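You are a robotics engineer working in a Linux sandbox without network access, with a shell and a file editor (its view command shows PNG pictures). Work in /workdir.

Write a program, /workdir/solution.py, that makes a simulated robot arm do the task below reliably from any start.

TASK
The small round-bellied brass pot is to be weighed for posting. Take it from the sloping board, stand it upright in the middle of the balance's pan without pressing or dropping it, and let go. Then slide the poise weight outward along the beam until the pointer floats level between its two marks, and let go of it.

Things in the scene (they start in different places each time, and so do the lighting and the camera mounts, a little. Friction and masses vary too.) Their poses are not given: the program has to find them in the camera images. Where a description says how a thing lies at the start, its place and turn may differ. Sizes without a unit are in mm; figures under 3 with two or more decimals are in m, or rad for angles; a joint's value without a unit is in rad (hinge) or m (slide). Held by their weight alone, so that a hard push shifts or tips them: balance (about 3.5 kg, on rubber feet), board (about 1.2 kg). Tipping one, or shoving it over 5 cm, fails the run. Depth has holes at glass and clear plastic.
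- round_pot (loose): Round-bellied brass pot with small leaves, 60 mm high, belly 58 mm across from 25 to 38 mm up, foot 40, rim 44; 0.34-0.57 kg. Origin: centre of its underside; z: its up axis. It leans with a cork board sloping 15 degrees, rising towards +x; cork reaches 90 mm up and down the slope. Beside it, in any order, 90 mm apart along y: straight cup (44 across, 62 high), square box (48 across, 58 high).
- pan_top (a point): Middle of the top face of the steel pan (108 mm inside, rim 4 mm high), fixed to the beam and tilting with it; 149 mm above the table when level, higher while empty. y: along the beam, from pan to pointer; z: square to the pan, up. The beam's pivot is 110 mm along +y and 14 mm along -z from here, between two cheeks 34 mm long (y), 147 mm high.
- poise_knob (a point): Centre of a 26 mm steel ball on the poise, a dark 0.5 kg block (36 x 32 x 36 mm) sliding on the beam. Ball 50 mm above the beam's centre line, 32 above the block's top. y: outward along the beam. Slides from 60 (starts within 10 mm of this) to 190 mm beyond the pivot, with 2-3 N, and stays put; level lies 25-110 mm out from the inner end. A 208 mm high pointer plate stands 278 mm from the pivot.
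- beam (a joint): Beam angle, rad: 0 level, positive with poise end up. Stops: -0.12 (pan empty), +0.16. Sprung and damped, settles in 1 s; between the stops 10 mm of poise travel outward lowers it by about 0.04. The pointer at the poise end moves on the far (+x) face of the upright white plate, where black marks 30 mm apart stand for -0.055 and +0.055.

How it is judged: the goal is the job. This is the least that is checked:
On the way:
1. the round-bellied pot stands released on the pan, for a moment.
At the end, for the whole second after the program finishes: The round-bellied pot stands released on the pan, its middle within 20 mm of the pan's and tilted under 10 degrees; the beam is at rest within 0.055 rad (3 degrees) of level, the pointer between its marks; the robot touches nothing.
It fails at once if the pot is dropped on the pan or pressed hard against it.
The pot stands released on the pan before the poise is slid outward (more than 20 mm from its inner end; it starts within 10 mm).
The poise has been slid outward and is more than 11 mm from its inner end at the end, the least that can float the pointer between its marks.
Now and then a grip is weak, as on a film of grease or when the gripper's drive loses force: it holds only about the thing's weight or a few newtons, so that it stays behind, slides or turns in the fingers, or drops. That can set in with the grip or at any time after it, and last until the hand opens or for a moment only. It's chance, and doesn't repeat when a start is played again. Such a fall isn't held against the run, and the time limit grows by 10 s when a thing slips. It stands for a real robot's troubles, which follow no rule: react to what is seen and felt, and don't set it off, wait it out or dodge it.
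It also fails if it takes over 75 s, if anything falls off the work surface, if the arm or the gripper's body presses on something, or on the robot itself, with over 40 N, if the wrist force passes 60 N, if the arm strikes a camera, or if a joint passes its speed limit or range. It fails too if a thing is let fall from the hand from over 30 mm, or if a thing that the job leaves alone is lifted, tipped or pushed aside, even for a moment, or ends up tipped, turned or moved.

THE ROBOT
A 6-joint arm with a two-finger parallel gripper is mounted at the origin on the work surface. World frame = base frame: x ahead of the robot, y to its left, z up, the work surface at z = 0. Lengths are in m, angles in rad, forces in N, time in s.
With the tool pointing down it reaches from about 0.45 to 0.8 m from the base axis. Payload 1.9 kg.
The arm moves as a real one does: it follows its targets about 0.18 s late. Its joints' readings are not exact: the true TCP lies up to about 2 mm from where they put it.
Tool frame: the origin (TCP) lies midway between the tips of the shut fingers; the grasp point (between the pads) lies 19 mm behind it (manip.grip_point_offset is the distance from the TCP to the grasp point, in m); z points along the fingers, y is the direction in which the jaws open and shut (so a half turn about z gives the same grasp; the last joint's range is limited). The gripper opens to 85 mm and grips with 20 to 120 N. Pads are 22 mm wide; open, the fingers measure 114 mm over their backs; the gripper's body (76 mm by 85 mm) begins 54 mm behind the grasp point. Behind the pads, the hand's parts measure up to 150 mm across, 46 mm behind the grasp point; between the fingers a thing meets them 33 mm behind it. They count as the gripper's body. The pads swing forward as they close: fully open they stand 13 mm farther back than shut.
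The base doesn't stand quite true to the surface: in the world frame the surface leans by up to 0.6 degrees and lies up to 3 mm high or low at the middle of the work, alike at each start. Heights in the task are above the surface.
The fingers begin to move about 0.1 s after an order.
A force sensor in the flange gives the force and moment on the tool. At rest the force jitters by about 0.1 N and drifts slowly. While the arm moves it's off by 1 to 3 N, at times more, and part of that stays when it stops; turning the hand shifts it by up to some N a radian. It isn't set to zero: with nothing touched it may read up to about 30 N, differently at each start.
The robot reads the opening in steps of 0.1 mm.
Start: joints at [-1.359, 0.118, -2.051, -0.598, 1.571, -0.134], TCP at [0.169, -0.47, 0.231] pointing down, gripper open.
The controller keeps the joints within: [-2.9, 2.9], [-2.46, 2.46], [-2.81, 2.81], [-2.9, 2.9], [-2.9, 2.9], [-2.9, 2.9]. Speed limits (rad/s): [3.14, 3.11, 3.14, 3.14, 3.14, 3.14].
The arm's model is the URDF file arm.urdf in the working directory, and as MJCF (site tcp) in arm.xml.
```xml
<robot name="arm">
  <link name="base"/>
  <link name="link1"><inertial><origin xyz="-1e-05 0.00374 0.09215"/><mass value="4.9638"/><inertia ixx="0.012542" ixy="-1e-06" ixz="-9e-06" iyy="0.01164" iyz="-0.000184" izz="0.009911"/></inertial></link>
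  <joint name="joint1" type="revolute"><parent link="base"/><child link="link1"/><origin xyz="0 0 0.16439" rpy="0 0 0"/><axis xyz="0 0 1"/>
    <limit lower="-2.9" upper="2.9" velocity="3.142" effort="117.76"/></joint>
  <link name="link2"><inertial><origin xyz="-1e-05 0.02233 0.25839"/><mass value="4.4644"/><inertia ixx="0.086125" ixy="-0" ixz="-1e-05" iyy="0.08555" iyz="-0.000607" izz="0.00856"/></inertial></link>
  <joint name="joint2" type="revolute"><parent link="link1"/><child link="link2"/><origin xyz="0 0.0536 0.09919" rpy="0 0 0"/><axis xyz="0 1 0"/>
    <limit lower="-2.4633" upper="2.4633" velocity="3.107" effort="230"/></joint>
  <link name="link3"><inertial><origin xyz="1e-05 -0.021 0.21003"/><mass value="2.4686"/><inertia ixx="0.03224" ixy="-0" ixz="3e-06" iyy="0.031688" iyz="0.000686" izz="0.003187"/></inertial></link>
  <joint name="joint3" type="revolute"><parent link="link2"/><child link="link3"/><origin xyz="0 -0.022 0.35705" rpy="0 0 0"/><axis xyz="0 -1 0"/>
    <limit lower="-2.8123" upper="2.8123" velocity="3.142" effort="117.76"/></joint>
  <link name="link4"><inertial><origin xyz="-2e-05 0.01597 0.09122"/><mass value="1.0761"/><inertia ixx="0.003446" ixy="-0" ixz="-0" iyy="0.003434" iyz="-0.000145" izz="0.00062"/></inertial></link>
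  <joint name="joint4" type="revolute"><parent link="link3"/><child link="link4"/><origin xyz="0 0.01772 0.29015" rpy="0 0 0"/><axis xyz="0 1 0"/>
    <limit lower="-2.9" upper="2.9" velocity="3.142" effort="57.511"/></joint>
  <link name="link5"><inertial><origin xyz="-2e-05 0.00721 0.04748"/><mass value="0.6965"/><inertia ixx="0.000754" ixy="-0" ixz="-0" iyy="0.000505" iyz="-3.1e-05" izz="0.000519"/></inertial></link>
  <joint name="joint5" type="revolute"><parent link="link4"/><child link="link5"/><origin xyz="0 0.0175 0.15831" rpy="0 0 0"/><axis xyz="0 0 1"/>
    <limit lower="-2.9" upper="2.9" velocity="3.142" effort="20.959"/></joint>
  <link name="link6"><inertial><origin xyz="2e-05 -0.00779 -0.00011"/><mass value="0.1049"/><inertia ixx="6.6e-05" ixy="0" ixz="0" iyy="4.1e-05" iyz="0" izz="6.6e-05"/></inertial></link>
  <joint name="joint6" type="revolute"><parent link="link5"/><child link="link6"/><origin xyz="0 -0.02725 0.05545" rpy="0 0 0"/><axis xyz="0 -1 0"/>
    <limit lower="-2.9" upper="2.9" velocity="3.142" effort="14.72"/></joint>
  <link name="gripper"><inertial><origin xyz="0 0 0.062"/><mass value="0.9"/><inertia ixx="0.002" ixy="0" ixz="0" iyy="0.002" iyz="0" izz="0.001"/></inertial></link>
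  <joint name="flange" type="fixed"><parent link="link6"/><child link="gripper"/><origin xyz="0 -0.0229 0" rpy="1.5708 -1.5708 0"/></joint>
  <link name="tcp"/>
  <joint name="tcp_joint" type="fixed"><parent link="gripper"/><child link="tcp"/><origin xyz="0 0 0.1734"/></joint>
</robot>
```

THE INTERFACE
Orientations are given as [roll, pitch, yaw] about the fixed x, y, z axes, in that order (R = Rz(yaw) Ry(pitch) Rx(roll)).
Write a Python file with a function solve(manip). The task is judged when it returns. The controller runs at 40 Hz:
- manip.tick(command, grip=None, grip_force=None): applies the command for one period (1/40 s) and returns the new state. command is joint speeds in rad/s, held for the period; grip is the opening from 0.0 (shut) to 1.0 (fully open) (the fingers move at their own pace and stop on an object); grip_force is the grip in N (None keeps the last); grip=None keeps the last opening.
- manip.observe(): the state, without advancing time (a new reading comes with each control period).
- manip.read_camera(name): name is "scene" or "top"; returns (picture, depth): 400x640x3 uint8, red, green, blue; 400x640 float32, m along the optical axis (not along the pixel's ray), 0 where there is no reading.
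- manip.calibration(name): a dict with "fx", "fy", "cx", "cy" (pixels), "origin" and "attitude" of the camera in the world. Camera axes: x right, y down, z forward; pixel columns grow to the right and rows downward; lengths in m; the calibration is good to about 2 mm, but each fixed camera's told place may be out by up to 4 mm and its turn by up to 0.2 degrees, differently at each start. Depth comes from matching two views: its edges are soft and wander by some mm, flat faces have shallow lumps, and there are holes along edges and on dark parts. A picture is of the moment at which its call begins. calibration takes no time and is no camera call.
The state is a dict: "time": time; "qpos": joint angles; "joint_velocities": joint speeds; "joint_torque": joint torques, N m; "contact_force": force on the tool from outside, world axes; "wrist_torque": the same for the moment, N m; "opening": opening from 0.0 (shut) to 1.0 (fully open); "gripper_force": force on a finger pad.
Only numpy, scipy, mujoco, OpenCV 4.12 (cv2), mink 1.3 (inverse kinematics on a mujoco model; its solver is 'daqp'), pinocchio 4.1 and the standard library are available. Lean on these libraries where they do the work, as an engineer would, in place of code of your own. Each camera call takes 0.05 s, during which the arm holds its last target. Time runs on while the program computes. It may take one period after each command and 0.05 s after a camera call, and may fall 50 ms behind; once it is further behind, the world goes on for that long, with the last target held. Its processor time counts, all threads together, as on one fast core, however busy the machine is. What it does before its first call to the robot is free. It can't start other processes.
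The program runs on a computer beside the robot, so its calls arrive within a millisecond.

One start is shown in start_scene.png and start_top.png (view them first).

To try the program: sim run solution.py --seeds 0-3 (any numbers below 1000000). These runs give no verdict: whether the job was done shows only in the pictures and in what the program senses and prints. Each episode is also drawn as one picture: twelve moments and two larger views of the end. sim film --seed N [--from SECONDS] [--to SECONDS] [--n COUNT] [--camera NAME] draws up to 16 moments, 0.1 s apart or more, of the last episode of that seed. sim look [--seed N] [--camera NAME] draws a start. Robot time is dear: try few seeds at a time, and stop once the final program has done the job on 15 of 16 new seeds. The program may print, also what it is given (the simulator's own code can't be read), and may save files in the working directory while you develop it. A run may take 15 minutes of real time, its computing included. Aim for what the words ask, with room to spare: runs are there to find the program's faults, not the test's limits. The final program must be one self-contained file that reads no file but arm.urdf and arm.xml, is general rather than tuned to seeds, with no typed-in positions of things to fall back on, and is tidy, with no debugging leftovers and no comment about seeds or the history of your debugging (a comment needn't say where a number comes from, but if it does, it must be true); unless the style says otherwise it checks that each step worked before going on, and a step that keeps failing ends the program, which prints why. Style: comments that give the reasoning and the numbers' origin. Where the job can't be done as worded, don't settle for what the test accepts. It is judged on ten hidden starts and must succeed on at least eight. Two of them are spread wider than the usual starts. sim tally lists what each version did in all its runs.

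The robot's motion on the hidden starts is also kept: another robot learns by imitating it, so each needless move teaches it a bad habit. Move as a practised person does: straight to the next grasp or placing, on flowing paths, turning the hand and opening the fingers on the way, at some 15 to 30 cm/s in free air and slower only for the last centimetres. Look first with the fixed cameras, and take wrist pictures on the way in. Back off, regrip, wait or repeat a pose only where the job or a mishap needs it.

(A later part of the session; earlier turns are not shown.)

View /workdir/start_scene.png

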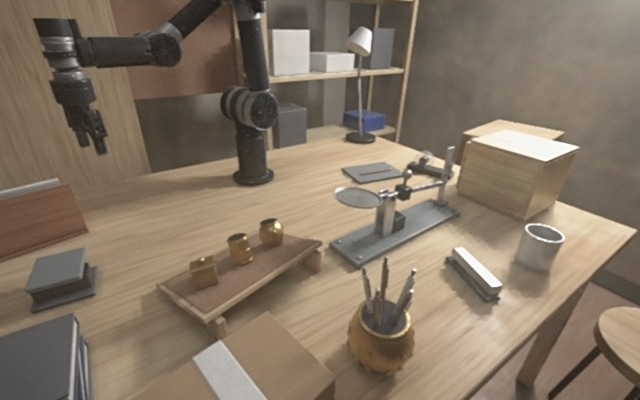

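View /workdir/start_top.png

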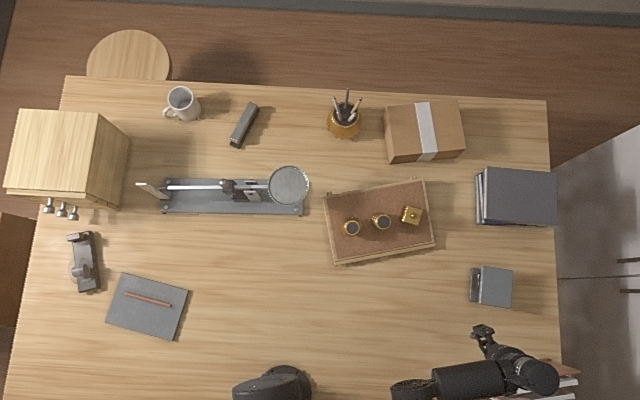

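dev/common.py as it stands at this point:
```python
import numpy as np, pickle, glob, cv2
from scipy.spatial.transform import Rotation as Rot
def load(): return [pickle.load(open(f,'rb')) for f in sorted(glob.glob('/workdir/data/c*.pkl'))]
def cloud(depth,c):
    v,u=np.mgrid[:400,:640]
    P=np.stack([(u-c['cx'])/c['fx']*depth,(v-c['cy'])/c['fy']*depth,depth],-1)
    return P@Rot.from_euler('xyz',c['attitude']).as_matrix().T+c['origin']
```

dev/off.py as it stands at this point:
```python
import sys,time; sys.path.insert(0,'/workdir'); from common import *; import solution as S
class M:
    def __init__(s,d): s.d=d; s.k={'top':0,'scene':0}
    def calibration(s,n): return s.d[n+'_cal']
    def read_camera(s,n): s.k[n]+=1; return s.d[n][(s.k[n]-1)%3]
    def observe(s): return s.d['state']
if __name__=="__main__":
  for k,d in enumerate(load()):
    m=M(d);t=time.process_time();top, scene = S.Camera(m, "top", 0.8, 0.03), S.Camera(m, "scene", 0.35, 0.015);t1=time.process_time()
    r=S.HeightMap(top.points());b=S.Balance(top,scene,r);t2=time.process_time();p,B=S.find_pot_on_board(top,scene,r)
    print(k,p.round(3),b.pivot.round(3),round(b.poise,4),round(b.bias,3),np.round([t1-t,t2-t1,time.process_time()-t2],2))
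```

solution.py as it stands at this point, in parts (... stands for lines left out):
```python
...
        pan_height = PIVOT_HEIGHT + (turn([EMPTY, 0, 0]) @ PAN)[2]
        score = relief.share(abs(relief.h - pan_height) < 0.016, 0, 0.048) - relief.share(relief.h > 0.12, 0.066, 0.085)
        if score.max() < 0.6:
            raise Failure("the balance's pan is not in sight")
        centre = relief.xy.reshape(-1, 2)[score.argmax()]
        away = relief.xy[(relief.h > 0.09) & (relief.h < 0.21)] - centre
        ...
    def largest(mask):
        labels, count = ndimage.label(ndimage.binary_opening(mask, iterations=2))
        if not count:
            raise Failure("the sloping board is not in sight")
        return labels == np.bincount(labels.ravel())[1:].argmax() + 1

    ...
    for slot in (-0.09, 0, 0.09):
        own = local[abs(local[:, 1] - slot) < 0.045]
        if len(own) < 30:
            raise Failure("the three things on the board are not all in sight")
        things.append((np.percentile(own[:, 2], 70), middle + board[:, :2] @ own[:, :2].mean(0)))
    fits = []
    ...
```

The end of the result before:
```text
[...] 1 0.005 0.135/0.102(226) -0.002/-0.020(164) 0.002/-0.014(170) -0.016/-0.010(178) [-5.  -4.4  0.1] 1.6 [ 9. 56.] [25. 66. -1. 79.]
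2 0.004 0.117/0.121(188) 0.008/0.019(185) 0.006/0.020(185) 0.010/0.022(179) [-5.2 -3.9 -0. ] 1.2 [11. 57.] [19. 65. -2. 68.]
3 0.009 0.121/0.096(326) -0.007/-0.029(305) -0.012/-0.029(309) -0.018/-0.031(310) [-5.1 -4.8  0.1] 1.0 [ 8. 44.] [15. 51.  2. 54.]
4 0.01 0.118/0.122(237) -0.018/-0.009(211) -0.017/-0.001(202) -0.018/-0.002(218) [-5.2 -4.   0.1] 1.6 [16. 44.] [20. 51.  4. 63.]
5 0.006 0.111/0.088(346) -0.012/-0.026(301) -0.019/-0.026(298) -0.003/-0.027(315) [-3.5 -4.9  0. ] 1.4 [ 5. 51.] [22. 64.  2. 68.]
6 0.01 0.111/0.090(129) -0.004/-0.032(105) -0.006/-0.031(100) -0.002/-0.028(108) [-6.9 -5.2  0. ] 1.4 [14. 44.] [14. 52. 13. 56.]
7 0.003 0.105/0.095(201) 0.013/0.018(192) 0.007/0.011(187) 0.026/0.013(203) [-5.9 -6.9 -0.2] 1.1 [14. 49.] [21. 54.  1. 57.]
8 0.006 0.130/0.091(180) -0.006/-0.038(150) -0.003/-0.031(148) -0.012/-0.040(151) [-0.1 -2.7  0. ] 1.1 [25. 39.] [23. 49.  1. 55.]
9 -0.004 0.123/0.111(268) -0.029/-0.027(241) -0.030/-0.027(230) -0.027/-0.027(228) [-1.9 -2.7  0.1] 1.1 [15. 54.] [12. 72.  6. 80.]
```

```bash
cd /workdir; cp solution.py dev/v1_solution.py; cat > solution.py <<'E'
"""Weigh the round brass pot on the beam balance.

1. Find the board, the pot and the balance with the two fixed cameras.
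2. Grip the pot's belly square to the board and carry it to the pan.
3. Follow the pan down, watching the beam, and let go just short of its stop. The load that
   leaves the wrist at that moment tells how far the poise has to go.
4. Take the poise knob loosely, slide it there, let go, read the beam, and nudge if need be.

Lengths are in m, angles in rad, forces in N. A "frame" is a matrix whose columns are its axes.
"""
import cv2
import mink
import mujoco
import numpy as np
from scipy import ndimage, optimize
from scipy.spatial.transform import Rotation

cv2.setNumThreads(1)  # all threads' time counts, so more of them gain nothing

# From the task's description.
DT = 1 / 40
JAW = 0.085                           # widest opening
POT_HEIGHT = 0.060
SLOPE = np.tan(np.radians(15))        # of the board
PAN = np.array([0.0, -0.110, 0.014])  # the pan's middle, from the pivot, in the beam's frame
PAN_ARM = -PAN[1]
PIVOT_HEIGHT = 0.149 - PAN[2]
KNOB, KNOB_UP = 0.026, 0.050          # the ball's width, and its height above the beam
POISE_IN, POISE_OUT = 0.060, 0.190
POISE_WEIGHT = 0.5 * 9.81
EMPTY, LOADED = -0.12, 0.16           # the beam's stops
# Outlines as (height, radius); the pot's second point only rounds off its lower half.
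POT = np.array([(0, 0.020), (0.012, 0.026), (0.025, 0.029), (0.038, 0.029), (POT_HEIGHT, 0.022)])
CUP = np.array([(0, 0.022), (0.062, 0.022)])

# Measured on this rig.
# The work surface, z = a x + b y + c. It is the same at every start while the cameras' errors
# are not, so this mean of many depth fits is what the cameras are levelled against.
SURFACE = np.array([0.0048, 0.0, -0.0053])
RAD_PER_M = 4.7    # beam angle per poise travel: the task says about 4, nudges show about 5
BELLY_GAP = 0.056  # the opening as read with the pads squeezed on the 58 mm belly

# Choices.
GRIP = 50.0        # some nine times the heaviest pot's weight
TIP_HEIGHT = 0.013  # TCP above the pot's foot: the belly is well on the pads and the rim is
#                     5 mm short of the palm, which lies 19 + 33 mm behind the TCP
EMPTY_GAP = 0.036  # narrower than any part of the pot (foot 40 mm): the hand is empty
RELEASE_AT = 0.13  # the pan is then 3 mm above its stop: nothing is pressed, nothing falls
LEVEL = 0.028      # half of the marks' 0.055; the rest is room for the reading's error of 0.01
UP = np.array([0.0, 0.0, 1.0])


class Failure(Exception):
    """A step cannot be done; the message says why."""


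# ---------------------------------------------------------------- geometry

def unit(v):
    return np.asarray(v, float) / np.linalg.norm(v)


def turn(rotvec):
    return Rotation.from_rotvec(rotvec).as_matrix()


def axes(y, z):
    """The frame with this z axis and its y axis as near to y as can be."""
    z = unit(z)
    x = unit(np.cross(y, z))
    return np.c_[x, np.cross(z, x), z]


def plane_z(plane, p):
    return plane[0] * p[..., 0] + plane[1] * p[..., 1] + plane[2]


def plane_normal(plane):
    return unit([-plane[0], -plane[1], 1])


def height(p):
    return p[..., 2] - plane_z(SURFACE, p)


def apart(a, b):
    """Distance as seen from above."""
    return np.linalg.norm(a[..., :2] - b[..., :2], axis=-1)


def fit_plane(points, plane, tolerances):
    """Refine a plane on the points within ever tighter distances of it."""
    design = np.c_[points[:, :2], np.ones(len(points))]
    for tolerance in tolerances:
        near = np.abs(points[:, 2] - design @ plane) < tolerance
        if near.sum() > 30:
            plane = np.linalg.lstsq(design[near], points[near, 2], rcond=None)[0]
    return plane


def peak(places, scores, cut):
    """Centroid of the scores' peak, cut off this share of the way up from their median."""
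    floor = np.median(scores)
    weights = np.maximum(scores - floor - cut * (scores.max() - floor), 0) + 1e-12
    return weights @ places / weights.sum()


def grid(half, step):
    line = np.arange(-half, half + step / 2, step)
    return np.stack(np.meshgrid(line, line, indexing="ij"), -1)


# ---------------------------------------------------------------- cameras

class Camera:
    """A fixed camera with its latest picture, levelled against the work surface.

    scale_share is how much of the error in the table's height is put down to the depth's scale
    rather than to the mount; edge_step is the jump in depth over 3 pixels that marks an edge.
    """

    def __init__(self, manip, name, scale_share, edge_step):
        self.manip, self.name, self.edge_step = manip, name, edge_step
        told = manip.calibration(name)
        self.focal = np.array([told["fx"], told["fy"]])
        self.centre = np.array([told["cx"], told["cy"]])
        self.origin = np.array(told["origin"], float)
        self.rot = Rotation.from_euler("xyz", told["attitude"]).as_matrix()
        self.scale = 1.0
        self.shoot(2)
        v, u = np.indices(self.depth.shape)
        self.rays = np.dstack([(np.dstack([u, v]) - self.centre) / self.focal, np.ones(u.shape)])

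        points = self.points(every=4)
        in_reach = (points[:, 0] > 0.2) & (points[:, 0] < 0.9) & (abs(points[:, 1]) < 0.5)
        table = fit_plane(points[in_reach], SURFACE, (0.025, 0.012, 0.006, 0.005))
        self.rot = turn(np.cross(plane_normal(table), plane_normal(SURFACE))) @ self.rot
        seen, expected = self.origin[2] - plane_z(table, self.origin), height(self.origin)
        self.scale += scale_share * (expected - seen) / seen
        self.origin[2] += seen * self.scale - expected

    def shoot(self, count=1):
        """Take a new picture, the mean of count frames."""
        frames = [self.manip.read_camera(self.name) for _ in range(count)]
        self.rgb = sum(rgb.astype(np.float32) for rgb, _ in frames) / count
        readings = sum((depth > 0).astype(np.float32) for _, depth in frames)
        self.depth = sum(depth for _, depth in frames) / np.maximum(readings, 1)

    def points(self, every=1, sharp=False):
        """World points; sharp leaves out the edges, where depth is smeared along the ray."""
        keep = self.depth > 0
        if sharp:
            box = np.ones((3, 3), np.uint8)
            nearest = cv2.erode(np.where(keep, self.depth, np.inf), box)
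            keep &= cv2.dilate(self.depth, box) - nearest < self.edge_step
        pick = np.s_[::every, ::every]
        local = self.rays[pick][keep[pick]] * self.depth[pick][keep[pick]][:, None]
        return self.origin + local @ (self.scale * self.rot.T)

    def sample(self, image, points, mode=cv2.INTER_LINEAR):
        """The image's values where an (n, m, 3) array of world points appears."""
        local = (points - self.origin) @ self.rot
        pixels = local[..., :2] / local[..., 2:] * self.focal + self.centre
        return cv2.remap(image, pixels.astype(np.float32), None, mode)

    def occupied(self, points):
        """How much (0 to 1) the depth says that something is at each point.

        Thin parts are blurred centimetres towards the background, so the match is loose, and
        the holes that line their edges count mostly as a hit.
        """
        depth = self.sample(self.depth, points, cv2.INTER_NEAREST) * self.scale
        miss = np.abs(depth - (points - self.origin) @ self.rot[:, 2])
        return np.where(depth > 0, np.clip(1.5 - miss / 0.06, 0, 1), 0.7)

    def outline(self, centres, frame, radius):
        """Colour contrast across a circle about each centre; the root tames highlights."""
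        angles = np.linspace(0, 2 * np.pi, 48, endpoint=False)
        out = np.c_[np.cos(angles), np.sin(angles)] @ frame[:, :2].T
        inner, outer = (self.sample(self.rgb, centres[:, None] + out * (radius + side))
                        for side in (-0.002, 0.002))
        return np.sqrt(np.linalg.norm(outer - inner, axis=-1)).mean(1)


class Relief:
    """Heights over the arm's whole reach, in cells of about one top-camera pixel (-1: unseen)."""

    CELL, CORNER, SHAPE = 0.003, np.array([0.15, -0.65]), (280, 430)

    def __init__(self, points):
        cells = np.floor((points[:, :2] - self.CORNER) / self.CELL).astype(int)
        inside = ((cells >= 0) & (cells < self.SHAPE)).all(1)
        raw = np.full(self.SHAPE, -1, np.float32)
        np.maximum.at(raw, tuple(cells[inside].T), height(points[inside]).astype(np.float32))
        self.h = np.where(raw > -1, raw, cv2.dilate(raw, np.ones((3, 3), np.uint8)))
        self.xy = self.CORNER + (np.indices(self.SHAPE).transpose(1, 2, 0) + 0.5) * self.CELL

    def share(self, mask, inner, outer):
        """For each cell, the share of a ring about it that lies in the mask."""
        radius = np.linalg.norm(grid(np.ceil(outer / self.CELL) * self.CELL, self.CELL), axis=-1)
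        ring = ((radius >= inner) & (radius <= outer)).astype(np.float32)
        return cv2.filter2D(mask.astype(np.float32), -1, ring / ring.sum())

    def best(self, scores):
        return self.xy.reshape(-1, 2)[scores.argmax()]


# ---------------------------------------------------------------- the balance

class Balance:
    """The balance's pose and its poise's place, found while the empty pan holds it at a stop."""

    def __init__(self, top, scene, relief):
        self.scene = scene
        yaw = self.find_roughly(relief)

        # The pan's middle: its rim is crisp in the top picture; from the side only the depth
        # outlines it without bias.
        rim, frame = self.point(EMPTY, PAN + [0, 0, 0.003]), self.frame(EMPTY)
        centres = rim + grid(0.014, 0.001).reshape(-1, 2) @ frame[:, :2].T
        by_top = by_scene = peak(centres, top.outline(centres, frame, 0.057), 0.8)
        disc = grid(0.076, 0.002) @ frame[:, :2].T
        for _ in range(3):
            weights = scene.occupied(by_scene + disc) * (np.linalg.norm(disc, axis=-1) < 0.075)
            by_scene = by_scene + (weights[..., None] * disc).sum((0, 1)) / max(weights.sum(), 1)
        if apart(by_scene, by_top) > 0.02:  # beyond both mounts' errors: the side view is blocked
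            by_scene = by_top

        # The turn: swing the bare part of the beam about the pan until it fits the top depth.
        yaws, lines = yaw + np.arange(-0.16, 0.16, 0.004), []
        for trial in yaws:
            self.put(by_top[:2], trial)
            lines.append(self.point(EMPTY, np.outer(np.arange(0.13, 0.24, 0.002), [0, 1, 0])))
        yaw = peak(yaws, ndimage.gaussian_filter1d(top.occupied(np.array(lines)).mean(1), 1), 0.4)

        # The mounts' errors are independent, so a mean of the two views beats either.
        centre = 0.6 * by_top + 0.4 * by_scene
        self.put(centre[:2], yaw)
        self.scene_shift = by_scene - centre
        self.poise = np.mean([self.find_poise(top, by_top - centre),
                              self.find_poise(scene, self.scene_shift)])

        # The beam is known to lie at its stop now, which sets the reading's zero.
        self.zero = self.raw_angle() - EMPTY
        if abs(self.zero) > 0.07:
            raise Failure("the beam is not seen resting at its empty stop")

    def find_roughly(self, relief):
        """The pan is a disc at a known height with air around it; the beam leads away from it."""
        pan_height = PIVOT_HEIGHT + (turn([EMPTY, 0, 0]) @ PAN)[2]
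        scores = (relief.share(abs(relief.h - pan_height) < 0.016, 0, 0.048)
                  - relief.share(relief.h > 0.12, 0.066, 0.085))
        if scores.max() < 0.6:
            raise Failure("the balance's pan is not in sight")
        centre = relief.best(scores)
        away = relief.xy[(relief.h > 0.09) & (relief.h < 0.21)] - centre
        reach = np.linalg.norm(away, axis=1)
        away = away[(reach > 0.08) & (reach < 0.20)]  # where the cheeks and the poise stand
        yaws = np.radians(np.arange(-180, 180, 2))
        votes = (np.cos(np.arctan2(-away[:, :1], away[:, 1:]) - yaws) > np.cos(0.1)).sum(0)
        self.put(centre, yaws[votes.argmax()])
        return yaws[votes.argmax()]

    def find_poise(self, camera, shift):
        """Where the ball's outline fits best, within the 10 mm in which it starts."""
        places = POISE_IN + np.linspace(0, 0.010, 11)
        knobs = np.array([self.knob(EMPTY, place) + shift for place in places])
        facing = axes(self.rot[:, 1], knobs[0] - camera.origin)
        scores = [camera.outline(knobs + side * self.rot[:, 0], facing, KNOB / 2)
                  for side in (-0.002, 0, 0.002)]
        return peak(places, np.max(scores, 0), 0.3)

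    def put(self, pan_xy, yaw):
        self.rot = axes([-np.sin(yaw), np.cos(yaw), 0], plane_normal(SURFACE))
        self.pivot = np.r_[pan_xy, 0] - self.frame(EMPTY) @ PAN
        self.pivot[2] = plane_z(SURFACE, self.pivot) + PIVOT_HEIGHT

    def frame(self, angle):
        return self.rot @ turn([angle, 0, 0])

    def point(self, angle, local):
        return self.pivot + np.asarray(local) @ self.frame(angle).T

    def knob(self, angle, poise):
        return self.point(angle, [0, poise, KNOB_UP])

    def angle_under(self, foot):
        """The beam angle that would put the pan's middle at this point's height."""
        return (PAN[2] - (foot - self.pivot) @ self.rot[:, 2]) / PAN_ARM

    def raw_angle(self):
        """The line from the pivot that best fits the beam between the poise and the plate.

        The pointer is one pixel thick and often in shadow, whereas the beam that carries it
        stands out in depth under any light.
        """
        angles = np.arange(-0.24, 0.28, 0.004)
        rays = np.c_[np.cos(angles), np.sin(angles)] @ self.rot[:, 1:].T
        reach = np.arange(np.clip(self.poise + 0.05, 0.16, 0.21), 0.245, 0.002)
        lines = self.pivot + self.scene_shift + rays[:, None] * reach[:, None]
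        scores = ndimage.gaussian_filter1d(self.scene.occupied(lines).mean(1), 2)
        if scores.max() - scores.min() < 0.2:
            raise Failure("the beam is not in sight")
        return peak(angles, scores, 0.4)

    def read(self, frames):
        self.scene.shoot(frames)
        return self.raw_angle() - self.zero


# ---------------------------------------------------------------- the board and the pot

def lathe_distance(points, base, axis, profile):
    """Signed distance of points from a turned shape."""
    offsets = points - base
    along = offsets @ axis
    side = np.linalg.norm(offsets - along[:, None] * axis, axis=1) - np.interp(along, *profile.T)
    end = np.maximum(along - profile[-1, 0], -along)
    return np.where((side > 0) & (end > 0), np.hypot(side, end), np.maximum(side, end))


def fit_standing(points, base, axis, profile=POT):
    """Slide a shape over its support to fit the points; returns its foot and the mean misfit."""
    points = points[apart(points, base) < 0.08]
    along = (points - base) @ axis
    out = np.linalg.norm(np.cross(points - base, axis), axis=1)
    points = points[(along > 0.012) & (along < 0.075) & (out < 0.042)]
    if len(points) < 40:
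        return base, np.inf
    across = axes([0, 1, 0], axis)[:, :2]
    fit = optimize.least_squares(lambda x: lathe_distance(points, base + across @ x, axis, profile),
                                 [0, 0], loss="soft_l1", f_scale=0.002, x_scale=0.01, xtol=1e-3)
    return base + across @ fit.x, np.minimum(abs(fit.fun), 0.008).mean()


def fit_mouth(camera, base, axis):
    """Centre a standing pot under its dark mouth; returns its foot and the mouth's radius."""
    across = axes([0, 1, 0], axis)[:, :2]
    patch = grid(0.032, 0.001)
    radius = np.linalg.norm(patch, axis=-1)
    speck = cv2.getStructuringElement(cv2.MORPH_ELLIPSE, (11, 11))
    for _ in range(3):
        colour = camera.sample(camera.rgb, base + POT_HEIGHT * axis + patch @ across.T)
        warmth = colour[..., 0] - colour[..., 2] / 2
        dark = np.percentile(warmth[radius < 0.015], 25)
        brass = max(np.percentile(warmth[(radius > 0.018) & (radius < 0.03)], 40), dark + 1)
        mask = np.clip(3 * ((dark + brass) / 2 - warmth) / (brass - dark) + 0.5, 0, 1)
        mask = cv2.morphologyEx(mask.astype(np.float32), cv2.MORPH_OPEN, speck) * (radius < 0.026)
        base = base + across @ (patch * mask[..., None]).sum((0, 1)) / max(mask.sum(), 1)
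    return base, np.sqrt(mask.sum() / np.pi) / 1000


def mouth_is_up(camera, base, axis):
    """The pot is nearly a ball in depth; only its grey mouth shows which way up it is."""
    frame = axes(camera.origin - base, axis)

    def warmth(centre, plane):
        colour = camera.sample(camera.rgb, centre + grid(0.008, 0.002) @ frame[:, plane].T)
        return np.median(colour[..., 0] - colour[..., 2])

    belly = base + frame @ [0, POT[2, 1], POT_HEIGHT / 2]
    return warmth(base + POT_HEIGHT * axis, [0, 1]) < 0.7 * warmth(belly, [0, 2])


def find_board(relief, clouds):
    """The cork's middle and frame (x uphill): it is the largest low patch sloping 15 degrees."""
    seen = (relief.h > -1).astype(np.float32)
    smooth = (cv2.GaussianBlur(relief.h * seen, (0, 0), 2.5)
              / np.maximum(cv2.GaussianBlur(seen, (0, 0), 2.5), 1e-3))
    gradient = np.dstack(np.gradient(smooth, relief.CELL))

    def largest(mask):
        labels, count = ndimage.label(ndimage.binary_opening(mask, iterations=2))
        if not count:
            raise Failure("the sloping board is not in sight")
        return labels == np.bincount(labels.ravel())[1:].argmax() + 1

    low = (smooth > 0.015) & (smooth < 0.12)
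    ramp = largest(low & (abs(np.linalg.norm(gradient, axis=-1) - SLOPE) < 0.12))
    rise = SLOPE * unit(np.median(gradient[ramp], axis=0))
    plane = np.r_[rise, np.median(smooth[ramp] - relief.xy[ramp] @ rise)]
    plane = fit_plane(np.c_[relief.xy[ramp], relief.h[ramp]], plane, (0.01, 0.006))
    near = apart(relief.xy, relief.xy[ramp].mean(0)) < 0.25
    cork = largest(low & near & (abs(smooth - plane_z(plane, relief.xy)) < 0.007))
    sides = axes(np.cross(UP, np.r_[plane[:2], 0]), UP)[:2, :2]
    middle = sides @ np.percentile(relief.xy[cork] @ sides, [1, 99], axis=0).mean(0)

    # Refit on the bare strips above and below the row of things, whose edges blur the depth.
    planes = []
    for points in clouds:
        local = abs((points[:, :2] - middle) @ sides)
        bare = (local[:, 0] > 0.04) & (local[:, 0] < 0.075) & (local[:, 1] < 0.125)
        planes.append(fit_plane(points[bare], plane + SURFACE, (0.012, 0.006, 0.004)))
    plane = np.mean(planes, 0)
    uphill = unit(plane[:2] - SURFACE[:2])
    normal = plane_normal(SLOPE * uphill + SURFACE[:2])
    return np.r_[middle, plane_z(plane, middle)], axes(np.cross(UP, np.r_[uphill, 0]), normal)


def locate_pot(top, side_points, base, axis):
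    """The foot of a standing pot near base: the mean of both views where they agree."""
    by_top, _ = fit_mouth(top, base, axis)
    by_scene, misfit = fit_standing(side_points, base, axis)
    return (by_top + by_scene) / 2 if misfit < 0.0025 and apart(by_top, by_scene) < 0.018 else by_top


def pick_out_pot(top, side_points, middle, board):
    """The foot of the round pot, one of three things in a row on the board."""
    normal = board[:, 2]
    local = (top.points() - middle) @ board
    local = local[(abs(local[:, 0]) < 0.08) & (abs(local[:, 2] - 0.055) < 0.02)]
    things = []
    for slot in (-0.09, 0, 0.09):
        own = local[abs(local[:, 1] - slot) < 0.045]
        if len(own) < 30:
            raise Failure("the three things on the board are not all in sight")
        things.append((np.percentile(own[:, 2], 70), middle + board[:, :2] @ own[:, :2].mean(0)))

    def unlikeness(base):
        """Two cues, each about 2 mm less for the pot than for the cup: side outline and mouth."""
        as_pot, as_cup = (fit_standing(side_points, base, normal, shape)[1] for shape in (POT, CUP))
        return (as_pot - as_cup if np.isfinite(as_pot) else 0) + fit_mouth(top, base, normal)[1]

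    # The box is the lowest by a centimetre, since its 58 mm include a small knob.
    tall = [base for _, base in sorted(things, key=lambda thing: thing[0])[1:]]
    base = min(tall, key=unlikeness)
    if not mouth_is_up(top, fit_mouth(top, base, normal)[0], normal):
        raise Failure("no open pot is seen on the board")
    return locate_pot(top, side_points, base, normal)


# ---------------------------------------------------------------- the arm

class Arm:
    """Streams TCP poses through inverse kinematics; pos, rot and q are the current targets."""

    def __init__(self, manip):
        self.manip = manip
        model = mujoco.MjModel.from_xml_path("arm.xml")
        self.config = mink.Configuration(model)
        self.task = mink.FrameTask("tcp", "site", position_cost=1.0, orientation_cost=0.3)
        self.limits = [mink.ConfigurationLimit(model, min_distance_from_limits=0.03)]
        self.states = [manip.observe()]
        self.q = np.array(self.state["qpos"], float)
        self.pos, self.rot = self.forward(self.q)

    @property
    def state(self):
        return self.states[-1]

    @property
    def gap(self):
        return self.state["opening"] * JAW

    def forward(self, q):
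        self.config.update(q)
        pose = self.config.get_transform_frame_to_world("tcp", "site")
        return pose.translation(), pose.rotation().as_matrix()

    def actual(self):
        return self.forward(self.state["qpos"])

    def inverse(self, pos, rot, steps=2):
        """Joint angles for a pose, searched from the current ones."""
        self.config.update(self.q)
        self.task.set_target(mink.SE3.from_rotation_and_translation(mink.SO3.from_matrix(rot), pos))
        for _ in range(steps):
            change = mink.solve_ik(self.config, [self.task], 1.0, "daqp", 1e-5, limits=self.limits)
            self.config.integrate_inplace(change, 1.0)
        return self.config.q

    def reaches(self, pos, rot):
        found_pos, found_rot = self.forward(self.inverse(pos, rot, 25))
        return np.linalg.norm(found_pos - pos) < 0.003 and np.linalg.norm(found_rot - rot) < 0.05

    def hand(self, jaws, up):
        """The hand pointing against up with its jaws along a line, the way round that turns least."""
        rot = axes(jaws, -up)
        return rot if rot[:, 1] @ self.rot[:, 1] > 0 else rot * [-1, -1, 1]

    def lift_force(self, last, first=0):
        """Mean upward force on the tool between these numbers of periods ago."""
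        recent = self.states[-last:]
        return np.mean([state["contact_force"][2] for state in recent[:len(recent) - first]])

    def bumped(self):
        """A sudden push from below; the sensor's own error changes by only 1 to 3 N at a time."""
        return len(self.states) > 12 and self.lift_force(1) - self.lift_force(12, 6) > 12

    def step(self, pos, rot, gap=None, force=None):
        speed = (self.inverse(pos, rot) - self.q) / DT
        speed /= max(1.0, abs(speed).max() / 2.4)  # three quarters of the joints' speed limit
        self.q = self.q + speed * DT
        self.pos, self.rot = pos, rot
        self.states.append(self.manip.tick(speed, None if gap is None else gap / JAW, force))

    def hold(self, seconds, gap=None, force=None):
        for _ in range(round(seconds / DT)):
            self.step(self.pos, self.rot, gap, force)

    def halt(self):
        """Stop, and take back the descent that the lagging arm has not yet made."""
        drop = max(self.actual()[0][2] - self.pos[2], 0)
        for _ in range(2):
            self.step(self.pos + drop / 2 * UP, self.rot)

    def fingers(self, gap, force=None):
        """Order an opening and wait until the fingers, which start 0.1 s late, stand still."""
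        self.hold(0.2, gap, force)
        for _ in range(80):
            if abs(self.state["opening"] - self.states[-3]["opening"]) * JAW < 0.0005:
                break
            self.hold(DT)

    def route(self, corners, rot, turning=(0, 1), speed=0.28, slow=(0, 0), end_speed=0, blend=0.05):
        """One pose per period along a line with rounded corners.

        The hand turns to rot between the two shares of the way in turning; slow is a last
        stretch and its speed.
        """
        corners = np.array([self.pos, *corners])
        pieces, t = [corners[:1]], np.linspace(0, 1, 24)[:, None]
        for before, corner, after in zip(corners, corners[1:], corners[2:]):
            into, out = (corner + (p - corner) * min(0.5, blend / (np.linalg.norm(p - corner) + 1e-9))
                         for p in (before, after))
            pieces.append((1 - t) ** 2 * into + 2 * t * (1 - t) * corner + t ** 2 * out)
        path = np.vstack(pieces + [corners[-1:]])
        run = np.r_[0, np.cumsum(np.linalg.norm(np.diff(path, axis=0), axis=1))]
        s = np.linspace(0, max(run[-1], 1e-5), 300)
        path = np.column_stack([np.interp(s, run, column) for column in path.T])
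        swing = Rotation.from_matrix(rot @ self.rot.T).as_rotvec()
        x = np.clip((s / s[-1] - turning[0]) / (turning[1] - turning[0]), 0, 1)
        turned = x * x * (3 - 2 * x)

        # At most 1.8 rad/s of turning, 1.2 m/s^2 sideways and 0.7 m/s^2 along the way: the
        # pot's load on the pads then stays within a tenth or so of its weight.
        bend = np.linalg.norm(np.gradient(np.gradient(path, s, axis=0), s, axis=0), axis=1)
        limit = np.minimum(np.where(s > s[-1] - slow[0], slow[1], speed), np.sqrt(1.2 / (bend + 1e-9)))
        limit = np.minimum(limit, 1.8 / (np.gradient(turned, s) * np.linalg.norm(swing) + 1e-9))
        limit[0], limit[-1] = 0, end_speed
        gain = 2 * 0.7 * s  # the square of the speed that can be gained over a distance
        squared = np.minimum(np.minimum.accumulate(limit ** 2 - gain) + gain,
                             np.minimum.accumulate((limit ** 2 + gain)[::-1])[::-1] - gain)
        limit = np.sqrt(np.maximum(squared, 0))
        times = np.r_[0, np.cumsum(2 * s[1] / (limit[1:] + limit[:-1]))]
        ticks = np.linspace(0, times[-1], int(np.ceil(times[-1] / DT)) + 1)[1:]
        places = np.column_stack([np.interp(ticks, times, column) for column in path.T])
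        return zip(places, turn(np.outer(np.interp(ticks, times, turned), swing)) @ self.rot)

    def move(self, corners, rot, until=None, gap=None, **style):
        """Follow a route; returns False if until() cut it short."""
        for pose in self.route(corners, rot, **style):
            self.step(*pose, gap)
            if until and until():
                self.halt()
                return False
        return True


# ---------------------------------------------------------------- the job

class Job:
    def __init__(self, manip):
        self.arm = Arm(manip)
        self.home = self.arm.pos, self.arm.rot  # from here the arm hides nothing
        # The farther camera's height error is mostly depth scale, the nearer one's mostly mount.
        self.top = Camera(manip, "top", scale_share=0.8, edge_step=0.03)
        self.scene = Camera(manip, "scene", scale_share=0.35, edge_step=0.015)
        for tries_left in (2, 1, 0):
            try:
                self.survey()
                break
            except Failure:
                if not tries_left:
                    raise
                self.top.shoot(3)
                self.scene.shoot(3)

    def survey(self):
        self.relief = Relief(self.top.points())
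        self.balance = Balance(self.top, self.scene, self.relief)
        side_points = self.scene.points(sharp=True)
        self.cork, self.board = find_board(self.relief, (self.top.points(sharp=True), side_points))
        self.base = pick_out_pot(self.top, side_points, self.cork, self.board)
        self.axis = self.board[:, 2]
        # Up and down the slope the fingers have no neighbours, and at the pan the same grip
        # lies across the beam, clear of the cheeks.
        self.jaws = self.board[:, 0]

    def run(self):
        shift = None
        for _ in range(5):
            if self.grasp():
                shift = self.deliver()
            if shift is None:
                shift = self.find_pot_again()
            if shift is not None:
                self.reach_for_knob(shift)
                if self.pot_stands_in_pan():
                    return self.level_beam(shift)
                print("The pot does not seem to stand in the middle of the pan.")
                shift = self.find_pot_again()
                if shift is not None:
                    self.reach_for_knob(shift)
                    return self.level_beam(shift)
        raise Failure("five grasps did not get the pot onto the pan")

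    # -- the pot

    def grasp(self):
        """Come in along the pot's axis and grip its belly; True if the grip is sound."""
        arm = self.arm
        tip, rot = self.base + TIP_HEIGHT * self.axis, arm.hand(self.jaws, self.axis)
        if not arm.reaches(tip, rot):
            raise Failure("the pot is out of the arm's reach")
        # The corner is rounded from 70 mm off, which leaves the way straight from the rims down.
        corners = [tip + 0.13 * self.axis, tip]
        if apart(arm.pos, corners[0]) < 0.04:
            corners = [tip + 0.06 * self.axis, tip]
        elif self.passes_balance(corners[0]):
            corners.insert(0, np.r_[corners[0][:2], max(arm.pos[2], corners[0][2] + 0.02)])
        if not arm.move(corners, rot, arm.bumped, JAW, turning=(0, 0.7), slow=(0.03, 0.09), blend=0.07):
            print("The hand met something on the way to the pot.")
            return False
        arm.fingers(0, GRIP)
        if abs(arm.gap - BELLY_GAP) > 0.004 or arm.state["gripper_force"] < GRIP / 3:
            print(f"Poor grip: {arm.gap * 1000:.0f} mm, {arm.state['gripper_force']:.0f} N.")
            arm.fingers(JAW)
            return False
        return True

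    def passes_balance(self, goal):
        """Whether the open hand, on a straight way to goal, could brush the balance."""
        way = np.linspace(self.arm.pos, goal, 20)[:, None]
        beam = self.balance.point(0, np.outer(np.linspace(-0.11, 0.28, 14), [0, 1, 0]))
        return ((apart(way, beam) < 0.13) & (way[..., 2] < 0.23)).any()

    def deliver(self):
        """Stand the held pot on the pan; returns the poise shift it calls for, or None if lost."""
        arm, balance = self.arm, self.balance
        start, start_rot, held = arm.pos, arm.rot, arm.gap
        tip_height = (arm.actual()[0] - self.base) @ self.axis
        upright = arm.hand(balance.rot[:, 0], balance.rot[:, 2])
        corners = [start + 0.06 * self.axis]  # straight out from between the neighbours

        def at_start():
            return apart(arm.actual()[0], start) < 0.04

        def slipping():
            # The jaws close in once the belly has slid off the pads. A fading grip is worth
            # stopping for only while the pot can still go back where it came from.
            return arm.gap < held - 0.0025 or (arm.state["gripper_force"] < GRIP / 3 and at_start())

        while True:
            # 50 mm over the pan clears its rim even if the pot has slid 25 mm unnoticed.
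            touch = balance.point(EMPTY, PAN) + tip_height * balance.rot[:, 2]
            over = touch + 0.05 * UP
            last = corners[-1] if corners else arm.pos
            if last[2] < over[2] - 0.01:
                corners.append(np.r_[(0.8 * last + 0.2 * over)[:2], over[2] + 0.005])
            if arm.move(corners + [over, touch + 0.007 * UP], upright, slipping,
                        turning=(0.1, 0.8), slow=(0.018, 0.06), end_speed=0.035):
                break
            print("The pot slips.")
            if at_start() and apart(start, touch) > 0.06:
                self.put_back(start, start_rot)
                return None
            arm.hold(0.2)
            if arm.gap < EMPTY_GAP:
                return None
            # Still held, by the shoulder: the opening tells how far down the pot now hangs.
            held, corners = arm.gap, []
            width = arm.gap + 2 * POT[3, 1] - BELLY_GAP
            tip_height = np.interp(width / 2, POT[:2:-1, 1], POT[:2:-1, 0])
            if apart(arm.pos, touch) < 0.015:
                break
        return self.let_go() if self.lower(tip_height) else None

    def put_back(self, tip, rot):
        """Return a slipping pot to where it stood, feeling for the ground, and open."""
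        arm = self.arm

        def down():
            return arm.gap < EMPTY_GAP or arm.lift_force(1) - arm.lift_force(14, 8) > 6

        if arm.gap > EMPTY_GAP:
            rise = np.clip((arm.pos - tip) @ self.axis, 0, 0.06)
            arm.move([tip + rise * self.axis, tip], rot, down, slow=(0.045, 0.035))
            arm.hold(0.15)

    def lower(self, tip_height):
        """Take the pot down with the yielding pan; True once the pan is nearly at its stop.

        The pan gives way to under 4 N, which the moving force sensor cannot tell from its own
        error, so a picture of the beam every 15 mm says where the pot's foot really is.
        """
        arm, balance = self.arm, self.balance
        rate = 0.035 / PAN_ARM * DT  # 35 mm/s, as beam angle per period

        def pose(angle, tilt):
            foot = balance.point(max(angle, EMPTY), PAN) + max(EMPTY - angle, 0) * PAN_ARM * UP
            frame = balance.frame(tilt)
            return foot + tip_height * frame[:, 2], arm.hand(frame[:, 0], frame[:, 2])

        def angle_of(pos, rot):
            return balance.angle_under(pos + tip_height * rot[:, 2])

        angle, tilt, ahead = angle_of(arm.pos, arm.rot), 0.0, 0.0  # ahead: seen minus planned angle
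        aside = arm.pos - pose(angle, tilt)[0]
        hanging, gap, next_look = arm.lift_force(6), arm.gap, angle + 0.10
        while angle < LOADED + 0.06:  # any lower and the fingertips would near the pan
            arriving = angle + ahead >= RELEASE_AT
            if arriving:
                arm.hold(0.25)
            else:
                # Lean with the pan as it sinks, so that the pot ends flat on it and cannot rock.
                angle += rate
                tilt += np.clip(np.clip(0.75 * (angle + ahead) + 0.033, 0, RELEASE_AT) - tilt,
                                -1.5 * rate, 1.5 * rate)
                aside = 0.85 * aside
                pos, rot = pose(angle, tilt)
                arm.step(pos + aside, rot)
            if arm.gap < EMPTY_GAP:
                print("The pot slips.")
                arm.halt()
                return False
            if arm.lift_force(2) - hanging > 9:  # only the stop pushes back as hard as this
                arm.halt()
                arm.hold(0.25)
                self.angle = balance.read(2)
                if self.angle < EMPTY + 0.03:
                    raise Failure("the pot has come down on something other than the pan")
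                return True
            if arriving or angle >= next_look or arm.gap < gap - 0.002:
                planned = angle_of(*arm.actual())
                self.angle = balance.read(2 if arriving else 1)
                if arriving and self.angle > RELEASE_AT - 0.04:
                    return True
                if arriving or self.angle > EMPTY + 0.03:
                    ahead = self.angle - planned
                gap, next_look = arm.gap, angle + 0.14
        raise Failure("the pan does not sink under the pot")

    def let_go(self):
        """Open, and work out the poise shift from the load that leaves the standing wrist.

        That load is the part of the pot's weight that the beam is not carrying at its present
        angle. The poise must make up for it, and for the angle as well.
        """
        arm = self.arm
        arm.hold(0.1)
        arm.hold(0.1, 0.078)  # the fingers have not moved yet
        before = arm.lift_force(9)
        arm.hold(0.35)
        if arm.gap < 0.064:
            arm.fingers(JAW, GRIP)
            if arm.gap < 0.064:
                raise Failure("the hand does not open")
        load = np.clip(arm.lift_force(10) - before, -1, 4)
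        return max(load * PAN_ARM / POISE_WEIGHT + self.angle / RAD_PER_M, 0.02)

    def pot_stands_in_pan(self):
        """Whether the scene camera shows the pot upright and, with 6 mm to spare, in the middle."""
        angle = self.balance.read(1)
        axis = self.balance.frame(angle)[:, 2]
        middle = self.balance.point(angle, PAN) + self.balance.scene_shift
        base, misfit = fit_standing(self.scene.points(sharp=True), middle, axis)
        return misfit < 0.0025 and apart(base, middle) < 0.014 and mouth_is_up(self.scene, base, axis)

    # -- after a mishap

    def find_pot_again(self):
        """Look for the pot with an open hand, and note where and how to grasp it.

        Returns None, unless the pot turns out to stand well on the pan: then a poise shift.
        """
        arm, balance = self.arm, self.balance
        arm.fingers(JAW)
        # Most often it has stayed where it was, which a glance from just above settles.
        if apart(arm.pos, self.base) < 0.07 and apart(self.base, balance.point(0, PAN)) > 0.06:
            rise = max(0.11 - (arm.pos - self.base) @ self.axis, 0)
            arm.move([arm.pos + rise * self.axis], arm.rot)
            arm.hold(0.2)
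            self.scene.shoot(2)
            base, misfit = fit_standing(self.scene.points(sharp=True), self.base, self.axis)
            if misfit < 0.002 and apart(base, self.base) < 0.009 and mouth_is_up(self.scene, base, self.axis):
                self.base = (self.base + base) / 2
                return None

        clear = max(arm.pos[2] + 0.02, 0.26)  # above the pointer plate
        arm.move([np.r_[arm.pos[:2], clear], np.r_[self.home[0][:2] + [0.05, 0], clear]], self.home[1],
                 turning=(0.2, 1))
        arm.hold(0.2)
        angle = balance.read(2)
        self.top.shoot(2)
        self.base, self.axis = self.search(angle)
        pan = balance.point(angle, PAN)
        if np.linalg.norm(self.base - pan) < 0.012:
            # A beam at its stop only says that level is far out: try the middle of its range.
            return max(angle / RAD_PER_M, 0.02) if angle < LOADED - 0.03 else 0.065
        self.jaws = self.free_jaws()
        return None

    def search(self, angle):
        """The foot and axis of the pot, standing on the pan, the board or the table."""
        relief, side_points = Relief(self.top.points()), self.scene.points(sharp=True)
        before = cv2.dilate(self.relief.h, np.ones((3, 3), np.uint8))
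        # Whatever has risen since the start, short of the arm's height, or else its last place.
        risen = relief.share((relief.h > before + 0.015) & (before > -1) & (relief.h < 0.225), 0, 0.02)
        pan = self.balance.point(angle, PAN)
        on_pan = relief.share((relief.h > height(pan) + 0.04) & (apart(relief.xy, pan) < 0.06), 0, 0.02)
        spots = [relief.best(scores) for scores in (on_pan, risen) if scores.max() > 0.4]
        supports = [(pan, self.balance.frame(angle)[:, 2]), (self.cork, self.board[:, 2]),
                    (np.array([0, 0, SURFACE[2]]), plane_normal(SURFACE))]
        for spot in spots + [(self.base + POT_HEIGHT * self.axis)[:2]]:
            summit = np.r_[spot, np.median(relief.h[apart(relief.xy, spot) < 0.012]) + plane_z(SURFACE, spot)]
            for origin, axis in supports:
                above = (summit - origin) @ axis
                if abs(above - POT_HEIGHT) < 0.012:
                    base, radius = fit_mouth(self.top, summit - above * axis, axis)
                    if abs(radius - 0.0155) < 0.002 and mouth_is_up(self.top, base, axis):  # as measured
                        return locate_pot(self.top, side_points, base, axis), axis
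        raise Failure("the pot has fallen over or is out of sight")

    def free_jaws(self):
        """The line for the jaws nearest to the last one that leaves the open hand clear."""
        points = np.vstack([self.top.points(sharp=True), self.scene.points(sharp=True)]) - self.base
        points = points[np.linalg.norm(points, axis=1) < 0.25]
        points = points[np.linalg.norm(np.cross(points, self.axis), axis=1) > 0.04]  # not the pot
        for degrees in (0, 20, -20, 40, -40, 60, -60, 90):
            frame = turn(np.radians(degrees) * self.axis) @ axes(self.jaws, self.axis)
            x, y, z = (points @ frame).T
            # The hand's sizes as the task gives them, with 4 mm to spare.
            fingers = (abs(x) < 0.015) & (abs(y) < 0.061) & (z > 0.016)
            body = (abs(x) < 0.046) & (abs(y) < 0.079) & (z > 0.070)
            if (fingers | body).sum() < 8:
                return frame[:, 1]
        raise Failure("there is no room for the hand around the pot")

    # -- the poise

    def knob_tip(self, angle, poise):
        """The TCP that puts the ball on the pads and the fingertips 20 mm above the block."""
        return self.balance.knob(angle, poise) - 0.012 * self.balance.rot[:, 2]

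    def reach_for_knob(self, shift):
        """Rise off the pot and come down with a finger on either side of the knob, along the beam."""
        arm, balance = self.arm, self.balance
        tip = self.knob_tip(min(shift * RAD_PER_M, LOADED), balance.poise)
        rot = axes(balance.rot[:, 1], -balance.rot[:, 2])
        # A quarter turn either way will do; take the one that leaves the last joint more room.
        rot = min((rot, rot * [-1, -1, 1]), key=lambda r: abs(arm.inverse(tip, r, 15)[5]))
        over = tip + 0.06 * UP
        out = arm.pos - max(over[2] + 0.005 - arm.pos[2], 0) * arm.rot[:, 2]
        for pos, turned in arm.route([out, over, tip], rot, turning=(0.1, 0.85), slow=(0.02, 0.08), blend=0.04):
            arm.step(pos, turned, 0.055 if apart(pos, out) > 0.04 else None)
            if arm.bumped():
                arm.halt()
                raise Failure("the hand met something on the way to the poise")

    def slide(self, shift):
        """Slide the poise, let go of it, and return the angle at which the beam comes to rest.

        The fingers close to 3 mm more than the ball. A tight grip would pass every millimetre
        of error on to the balance, which some 8 N at this height would rock; held loosely it
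        feels little more than the poise's 2 to 3 N.
        """
        arm, balance = self.arm, self.balance
        arm.fingers(KNOB + 0.003, 20)
        goal = np.clip(balance.poise + shift, POISE_IN + 0.015, POISE_OUT - 0.003)
        way, first = np.sign(goal - balance.poise), len(arm.states)
        lead = goal + way * 0.0015  # the ball rests against the pushing finger
        arm.move([self.knob_tip(0, lead)], arm.rot, speed=0.10, slow=(0.006, 0.04))
        arm.hold(0.2)
        felt = max(state["gripper_force"] for state in arm.states[first:]) > 0.3
        if not felt and abs(goal - balance.poise) > 0.02:
            raise Failure("the poise knob is not between the fingers")
        balance.poise = lead - way * (arm.gap - KNOB) / 2
        arm.hold(1.0, max(arm.gap, 0.05))  # the beam settles in 1 s
        return balance.read(3)

    def level_beam(self, shift):
        arm, balance = self.arm, self.balance
        for _ in range(7):
            angle = self.slide(shift)
            if abs(angle) < LEVEL:
                arm.move([arm.pos + 0.06 * UP], arm.rot)
                arm.hold(0.15)
                # The reading that counts is the one with the hand away.
                angle = balance.read(3)
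                if abs(angle) < LEVEL + 0.012:
                    print(f"Done: the beam floats at {angle:+.3f} rad with the poise "
                          f"{(balance.poise - POISE_IN) * 1000:.0f} mm out.")
                    return
                arm.move([self.knob_tip(angle, balance.poise)], arm.rot, slow=(0.02, 0.08))
            shift = angle / RAD_PER_M
            print(f"The beam stands at {angle:+.3f} rad; nudging the poise by {shift * 1000:+.0f} mm.")
        arm.move([arm.pos + 0.06 * UP], arm.rot)
        raise Failure("seven slides did not level the beam")


def solve(manip):
    try:
        Job(manip).run()
    except Failure as failure:
        print(f"Stopped: {failure}.")
E
cd dev; cat > off.py <<'E'
import sys,time,os; sys.path.insert(0,'/workdir'); from common import *; import solution as S
os.chdir('/workdir')
class M:
    def __init__(s,d): s.d=d; s.k={'top':0,'scene':0}
    def calibration(s,n): return s.d[n+'_cal']
    def read_camera(s,n): s.k[n]+=1; return s.d[n][(s.k[n]-1)%len(s.d[n])]
    def observe(s): return s.d['state']
def fromrun(f):
    r=pickle.load(open(f,'rb')); d={n:[x[2] for x in r['frames'] if x[0]==n][:2] for n in('top','scene')}
    d.update(top_cal=r['cal']['top'],scene_cal=r['cal']['scene'],state=r['frames'][0][1]); return d
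if __name__=="__main__":
  for k,d in enumerate(load()+[fromrun(f) for f in sorted(glob.glob('data/r02*.pkl'))]):
    j=S.Job(M(d)); n=j.axis; sp=j.scene.points(sharp=True); o=[]
    loc=(j.top.points()-j.cork)@j.board; loc=loc[(abs(loc[:,0])<.08)&(abs(loc[:,2]-.055)<.02)]
    for s in(-.09,0,.09):
        own=loc[abs(loc[:,1]-s)<.045]; b=j.cork+j.board[:,:2]@own[:,:2].mean(0)
        o.append('%s h%.0f d%.1f r%.1f'%('*' if S.apart(b,j.base)<.02 else ' ',np.percentile(own[:,2],70)*1e3,(S.fit_standing(sp,b,n)[1]-S.fit_standing(sp,b,n,S.CUP)[1])*1e3,S.fit_mouth(j.top,b,n)[1]*1e3))
    bs,mf=S.fit_standing(sp,j.base,n); b2,_=j.search(-.12)
    print(k,j.base.round(3),*o,'|',round(mf*1e3,1),round(S.apart(bs,j.base)*1e3,1),S.mouth_is_up(j.scene,bs,n),round(S.apart(b2,j.base)*1e3,1),round(j.free_jaws()@j.jaws,2),j.passes_balance(j.base+.143*n),j.arm.reaches(j.base+.013*n,j.arm.hand(j.jaws,n)))
E
python off.py
```

```text
0 [ 0.53  -0.211  0.046]   h61 d1.6 r16.4 * h60 d-1.0 r15.6   h48 d-0.2 r15.3 | 1.1 2.7 True 0.0 1.0 False True
1 [ 0.453 -0.152  0.045]   h60 d1.2 r16.7   h44 d-0.2 r14.3 * h61 d-0.9 r15.6 | 1.2 2.7 True 0.0 1.0 False True
2 [ 0.566 -0.337  0.047] * h57 d-1.0 r15.5   h46 d-0.2 r13.8   h60 d1.2 r15.9 | 1.2 1.9 True 0.0 1.0 False True
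3 [ 0.582 -0.341  0.046]   h63 d1.1 r16.7 * h58 d-1.2 r15.4   h47 d0.5 r15.6 | 1.7 0.9 True 0.0 1.0 False True
4 [ 0.543 -0.339  0.046] * h61 d-1.2 r15.0   h57 d1.0 r15.9   h46 d-0.3 r12.4 | 0.9 0.8 True 0.0 1.0 False True
5 [ 0.465 -0.343  0.046] * h59 d-1.2 r15.9   h46 d0.4 r14.7   h61 d0.8 r16.3 | 0.9 1.3 True 0.0 1.0 False True
6 [ 0.538 -0.33   0.046] * h58 d-0.9 r15.4   h46 d0.4 r16.8   h62 d1.3 r16.6 | 1.3 1.7 True 0.0 1.0 False True
7 [ 0.551 -0.247  0.046]   h49 d-0.2 r16.4 * h57 d-1.2 r15.0   h62 d1.3 r15.8 | 1.1 1.2 True 0.0 1.0 False True
8 [ 0.564 -0.31   0.046]   h61 d1.6 r16.8 * h58 d-1.3 r15.5   h48 d0.5 r18.2 | 0.9 2.7 True 0.0 1.0 False True
9 [ 0.636 -0.257  0.046]   h60 d1.7 r16.3   h45 d-0.2 r17.5 * h58 d-0.9 r15.3 | 1.0 4.5 True 0.0 1.0 False True
10 [ 0.52  -0.26   0.046]   h47 d-0.2 r13.3   h62 d1.3 r16.4 * h59 d-0.8 r15.4 | 1.2 3.3 True 0.0 1.0 False True
11 [ 0.604 -0.167  0.046]   h47 d0.4 r16.4   h58 d0.9 r15.8 * h58 d-1.1 r15.0 | 1.2 1.5 True 0.0 1.0 False True
12 [ 0.638 -0.318  0.046] * h56 d-1.1 r15.7   h62 d1.1 r16.7   h47 d0.5 r13.1 | 1.0 1.0 True 0.0 1.0 False True
13 [ 0.399 -0.186  0.044]   h45 d0.5 r13.7   h62 d0.9 r16.8 * h57 d-0.9 r15.5 | 1.5 1.9 True 0.0 1.0 False True
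14 [ 0.587 -0.272  0.046]   h47 d0.2 r12.5 * h57 d-0.9 r16.0   h58 d1.5 r17.0 | 1.0 2.4 True 0.0 1.0 False True
15 [ 0.554 -0.306  0.046] * h59 d-1.1 r15.8   h47 d0.4 r16.8   h60 d1.5 r16.8 | 1.0 2.8 True 0.0 1.0 False True
16 [ 0.427 -0.14   0.046]   h59 d1.2 r16.5   h48 d-0.1 r11.5 * h58 d-1.0 r15.6 | 1.5 3.0 True 0.0 1.0 False True
17 [ 0.397 -0.369  0.045]   h61 d0.8 r16.8 * h61 d-1.1 r15.7   h47 d0.3 r13.9 | 1.4 1.7 True 0.0 1.0 False True
18 [ 0.524 -0.181  0.045]   h60 d1.6 r16.2   h47 d0.3 r15.4 * h58 d-0.9 r15.1 | 1.1 1.8 True 0.0 1.0 False True
19 [ 0.41  -0.305  0.045]   h59 d1.3 r16.4 * h58 d-1.2 r15.3   h45 d-0.3 r14.3 | 1.2 2.7 True 0.0 1.0 False True
20 [ 0.455 -0.404  0.045] * h61 d-0.9 r15.2   h46 d-0.4 r14.1   h60 d1.2 r16.5 | 1.3 2.7 True 0.0 1.0 False True
21 [ 0.646 -0.272  0.046]   h45 d0.0 r13.6 * h58 d-0.9 r15.3   h59 d1.4 r16.5 | 1.2 3.0 True 0.0 1.0 False True
22 [ 0.511 -0.143  0.046]   h50 d0.5 r14.2   h62 d0.7 r15.9 * h61 d-1.0 r14.9 | 1.1 2.2 True 0.0 1.0 False True
23 [ 0.61  -0.313  0.046]   h62 d1.3 r16.6 * h60 d-1.4 r15.1   h49 d-0.2 r17.2 | 1.1 1.0 True 0.0 1.0 False True
24 [ 0.604 -0.339  0.046]   h47 d-0.0 r15.2 * h60 d-1.3 r15.6   h62 d1.0 r16.6 | 1.3 2.4 True 0.0 1.0 False True
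25 [ 0.518 -0.461  0.045] * h59 d-1.2 r16.0   h49 d-0.1 r17.1   h63 d0.9 r16.8 | 1.4 3.8 True 0.0 1.0 False True
26 [ 0.58  -0.294  0.046] * h61 d-1.3 r15.2   h60 d1.8 r16.2   h47 d0.5 r14.3 | 1.1 2.0 True 0.0 1.0 False True
```

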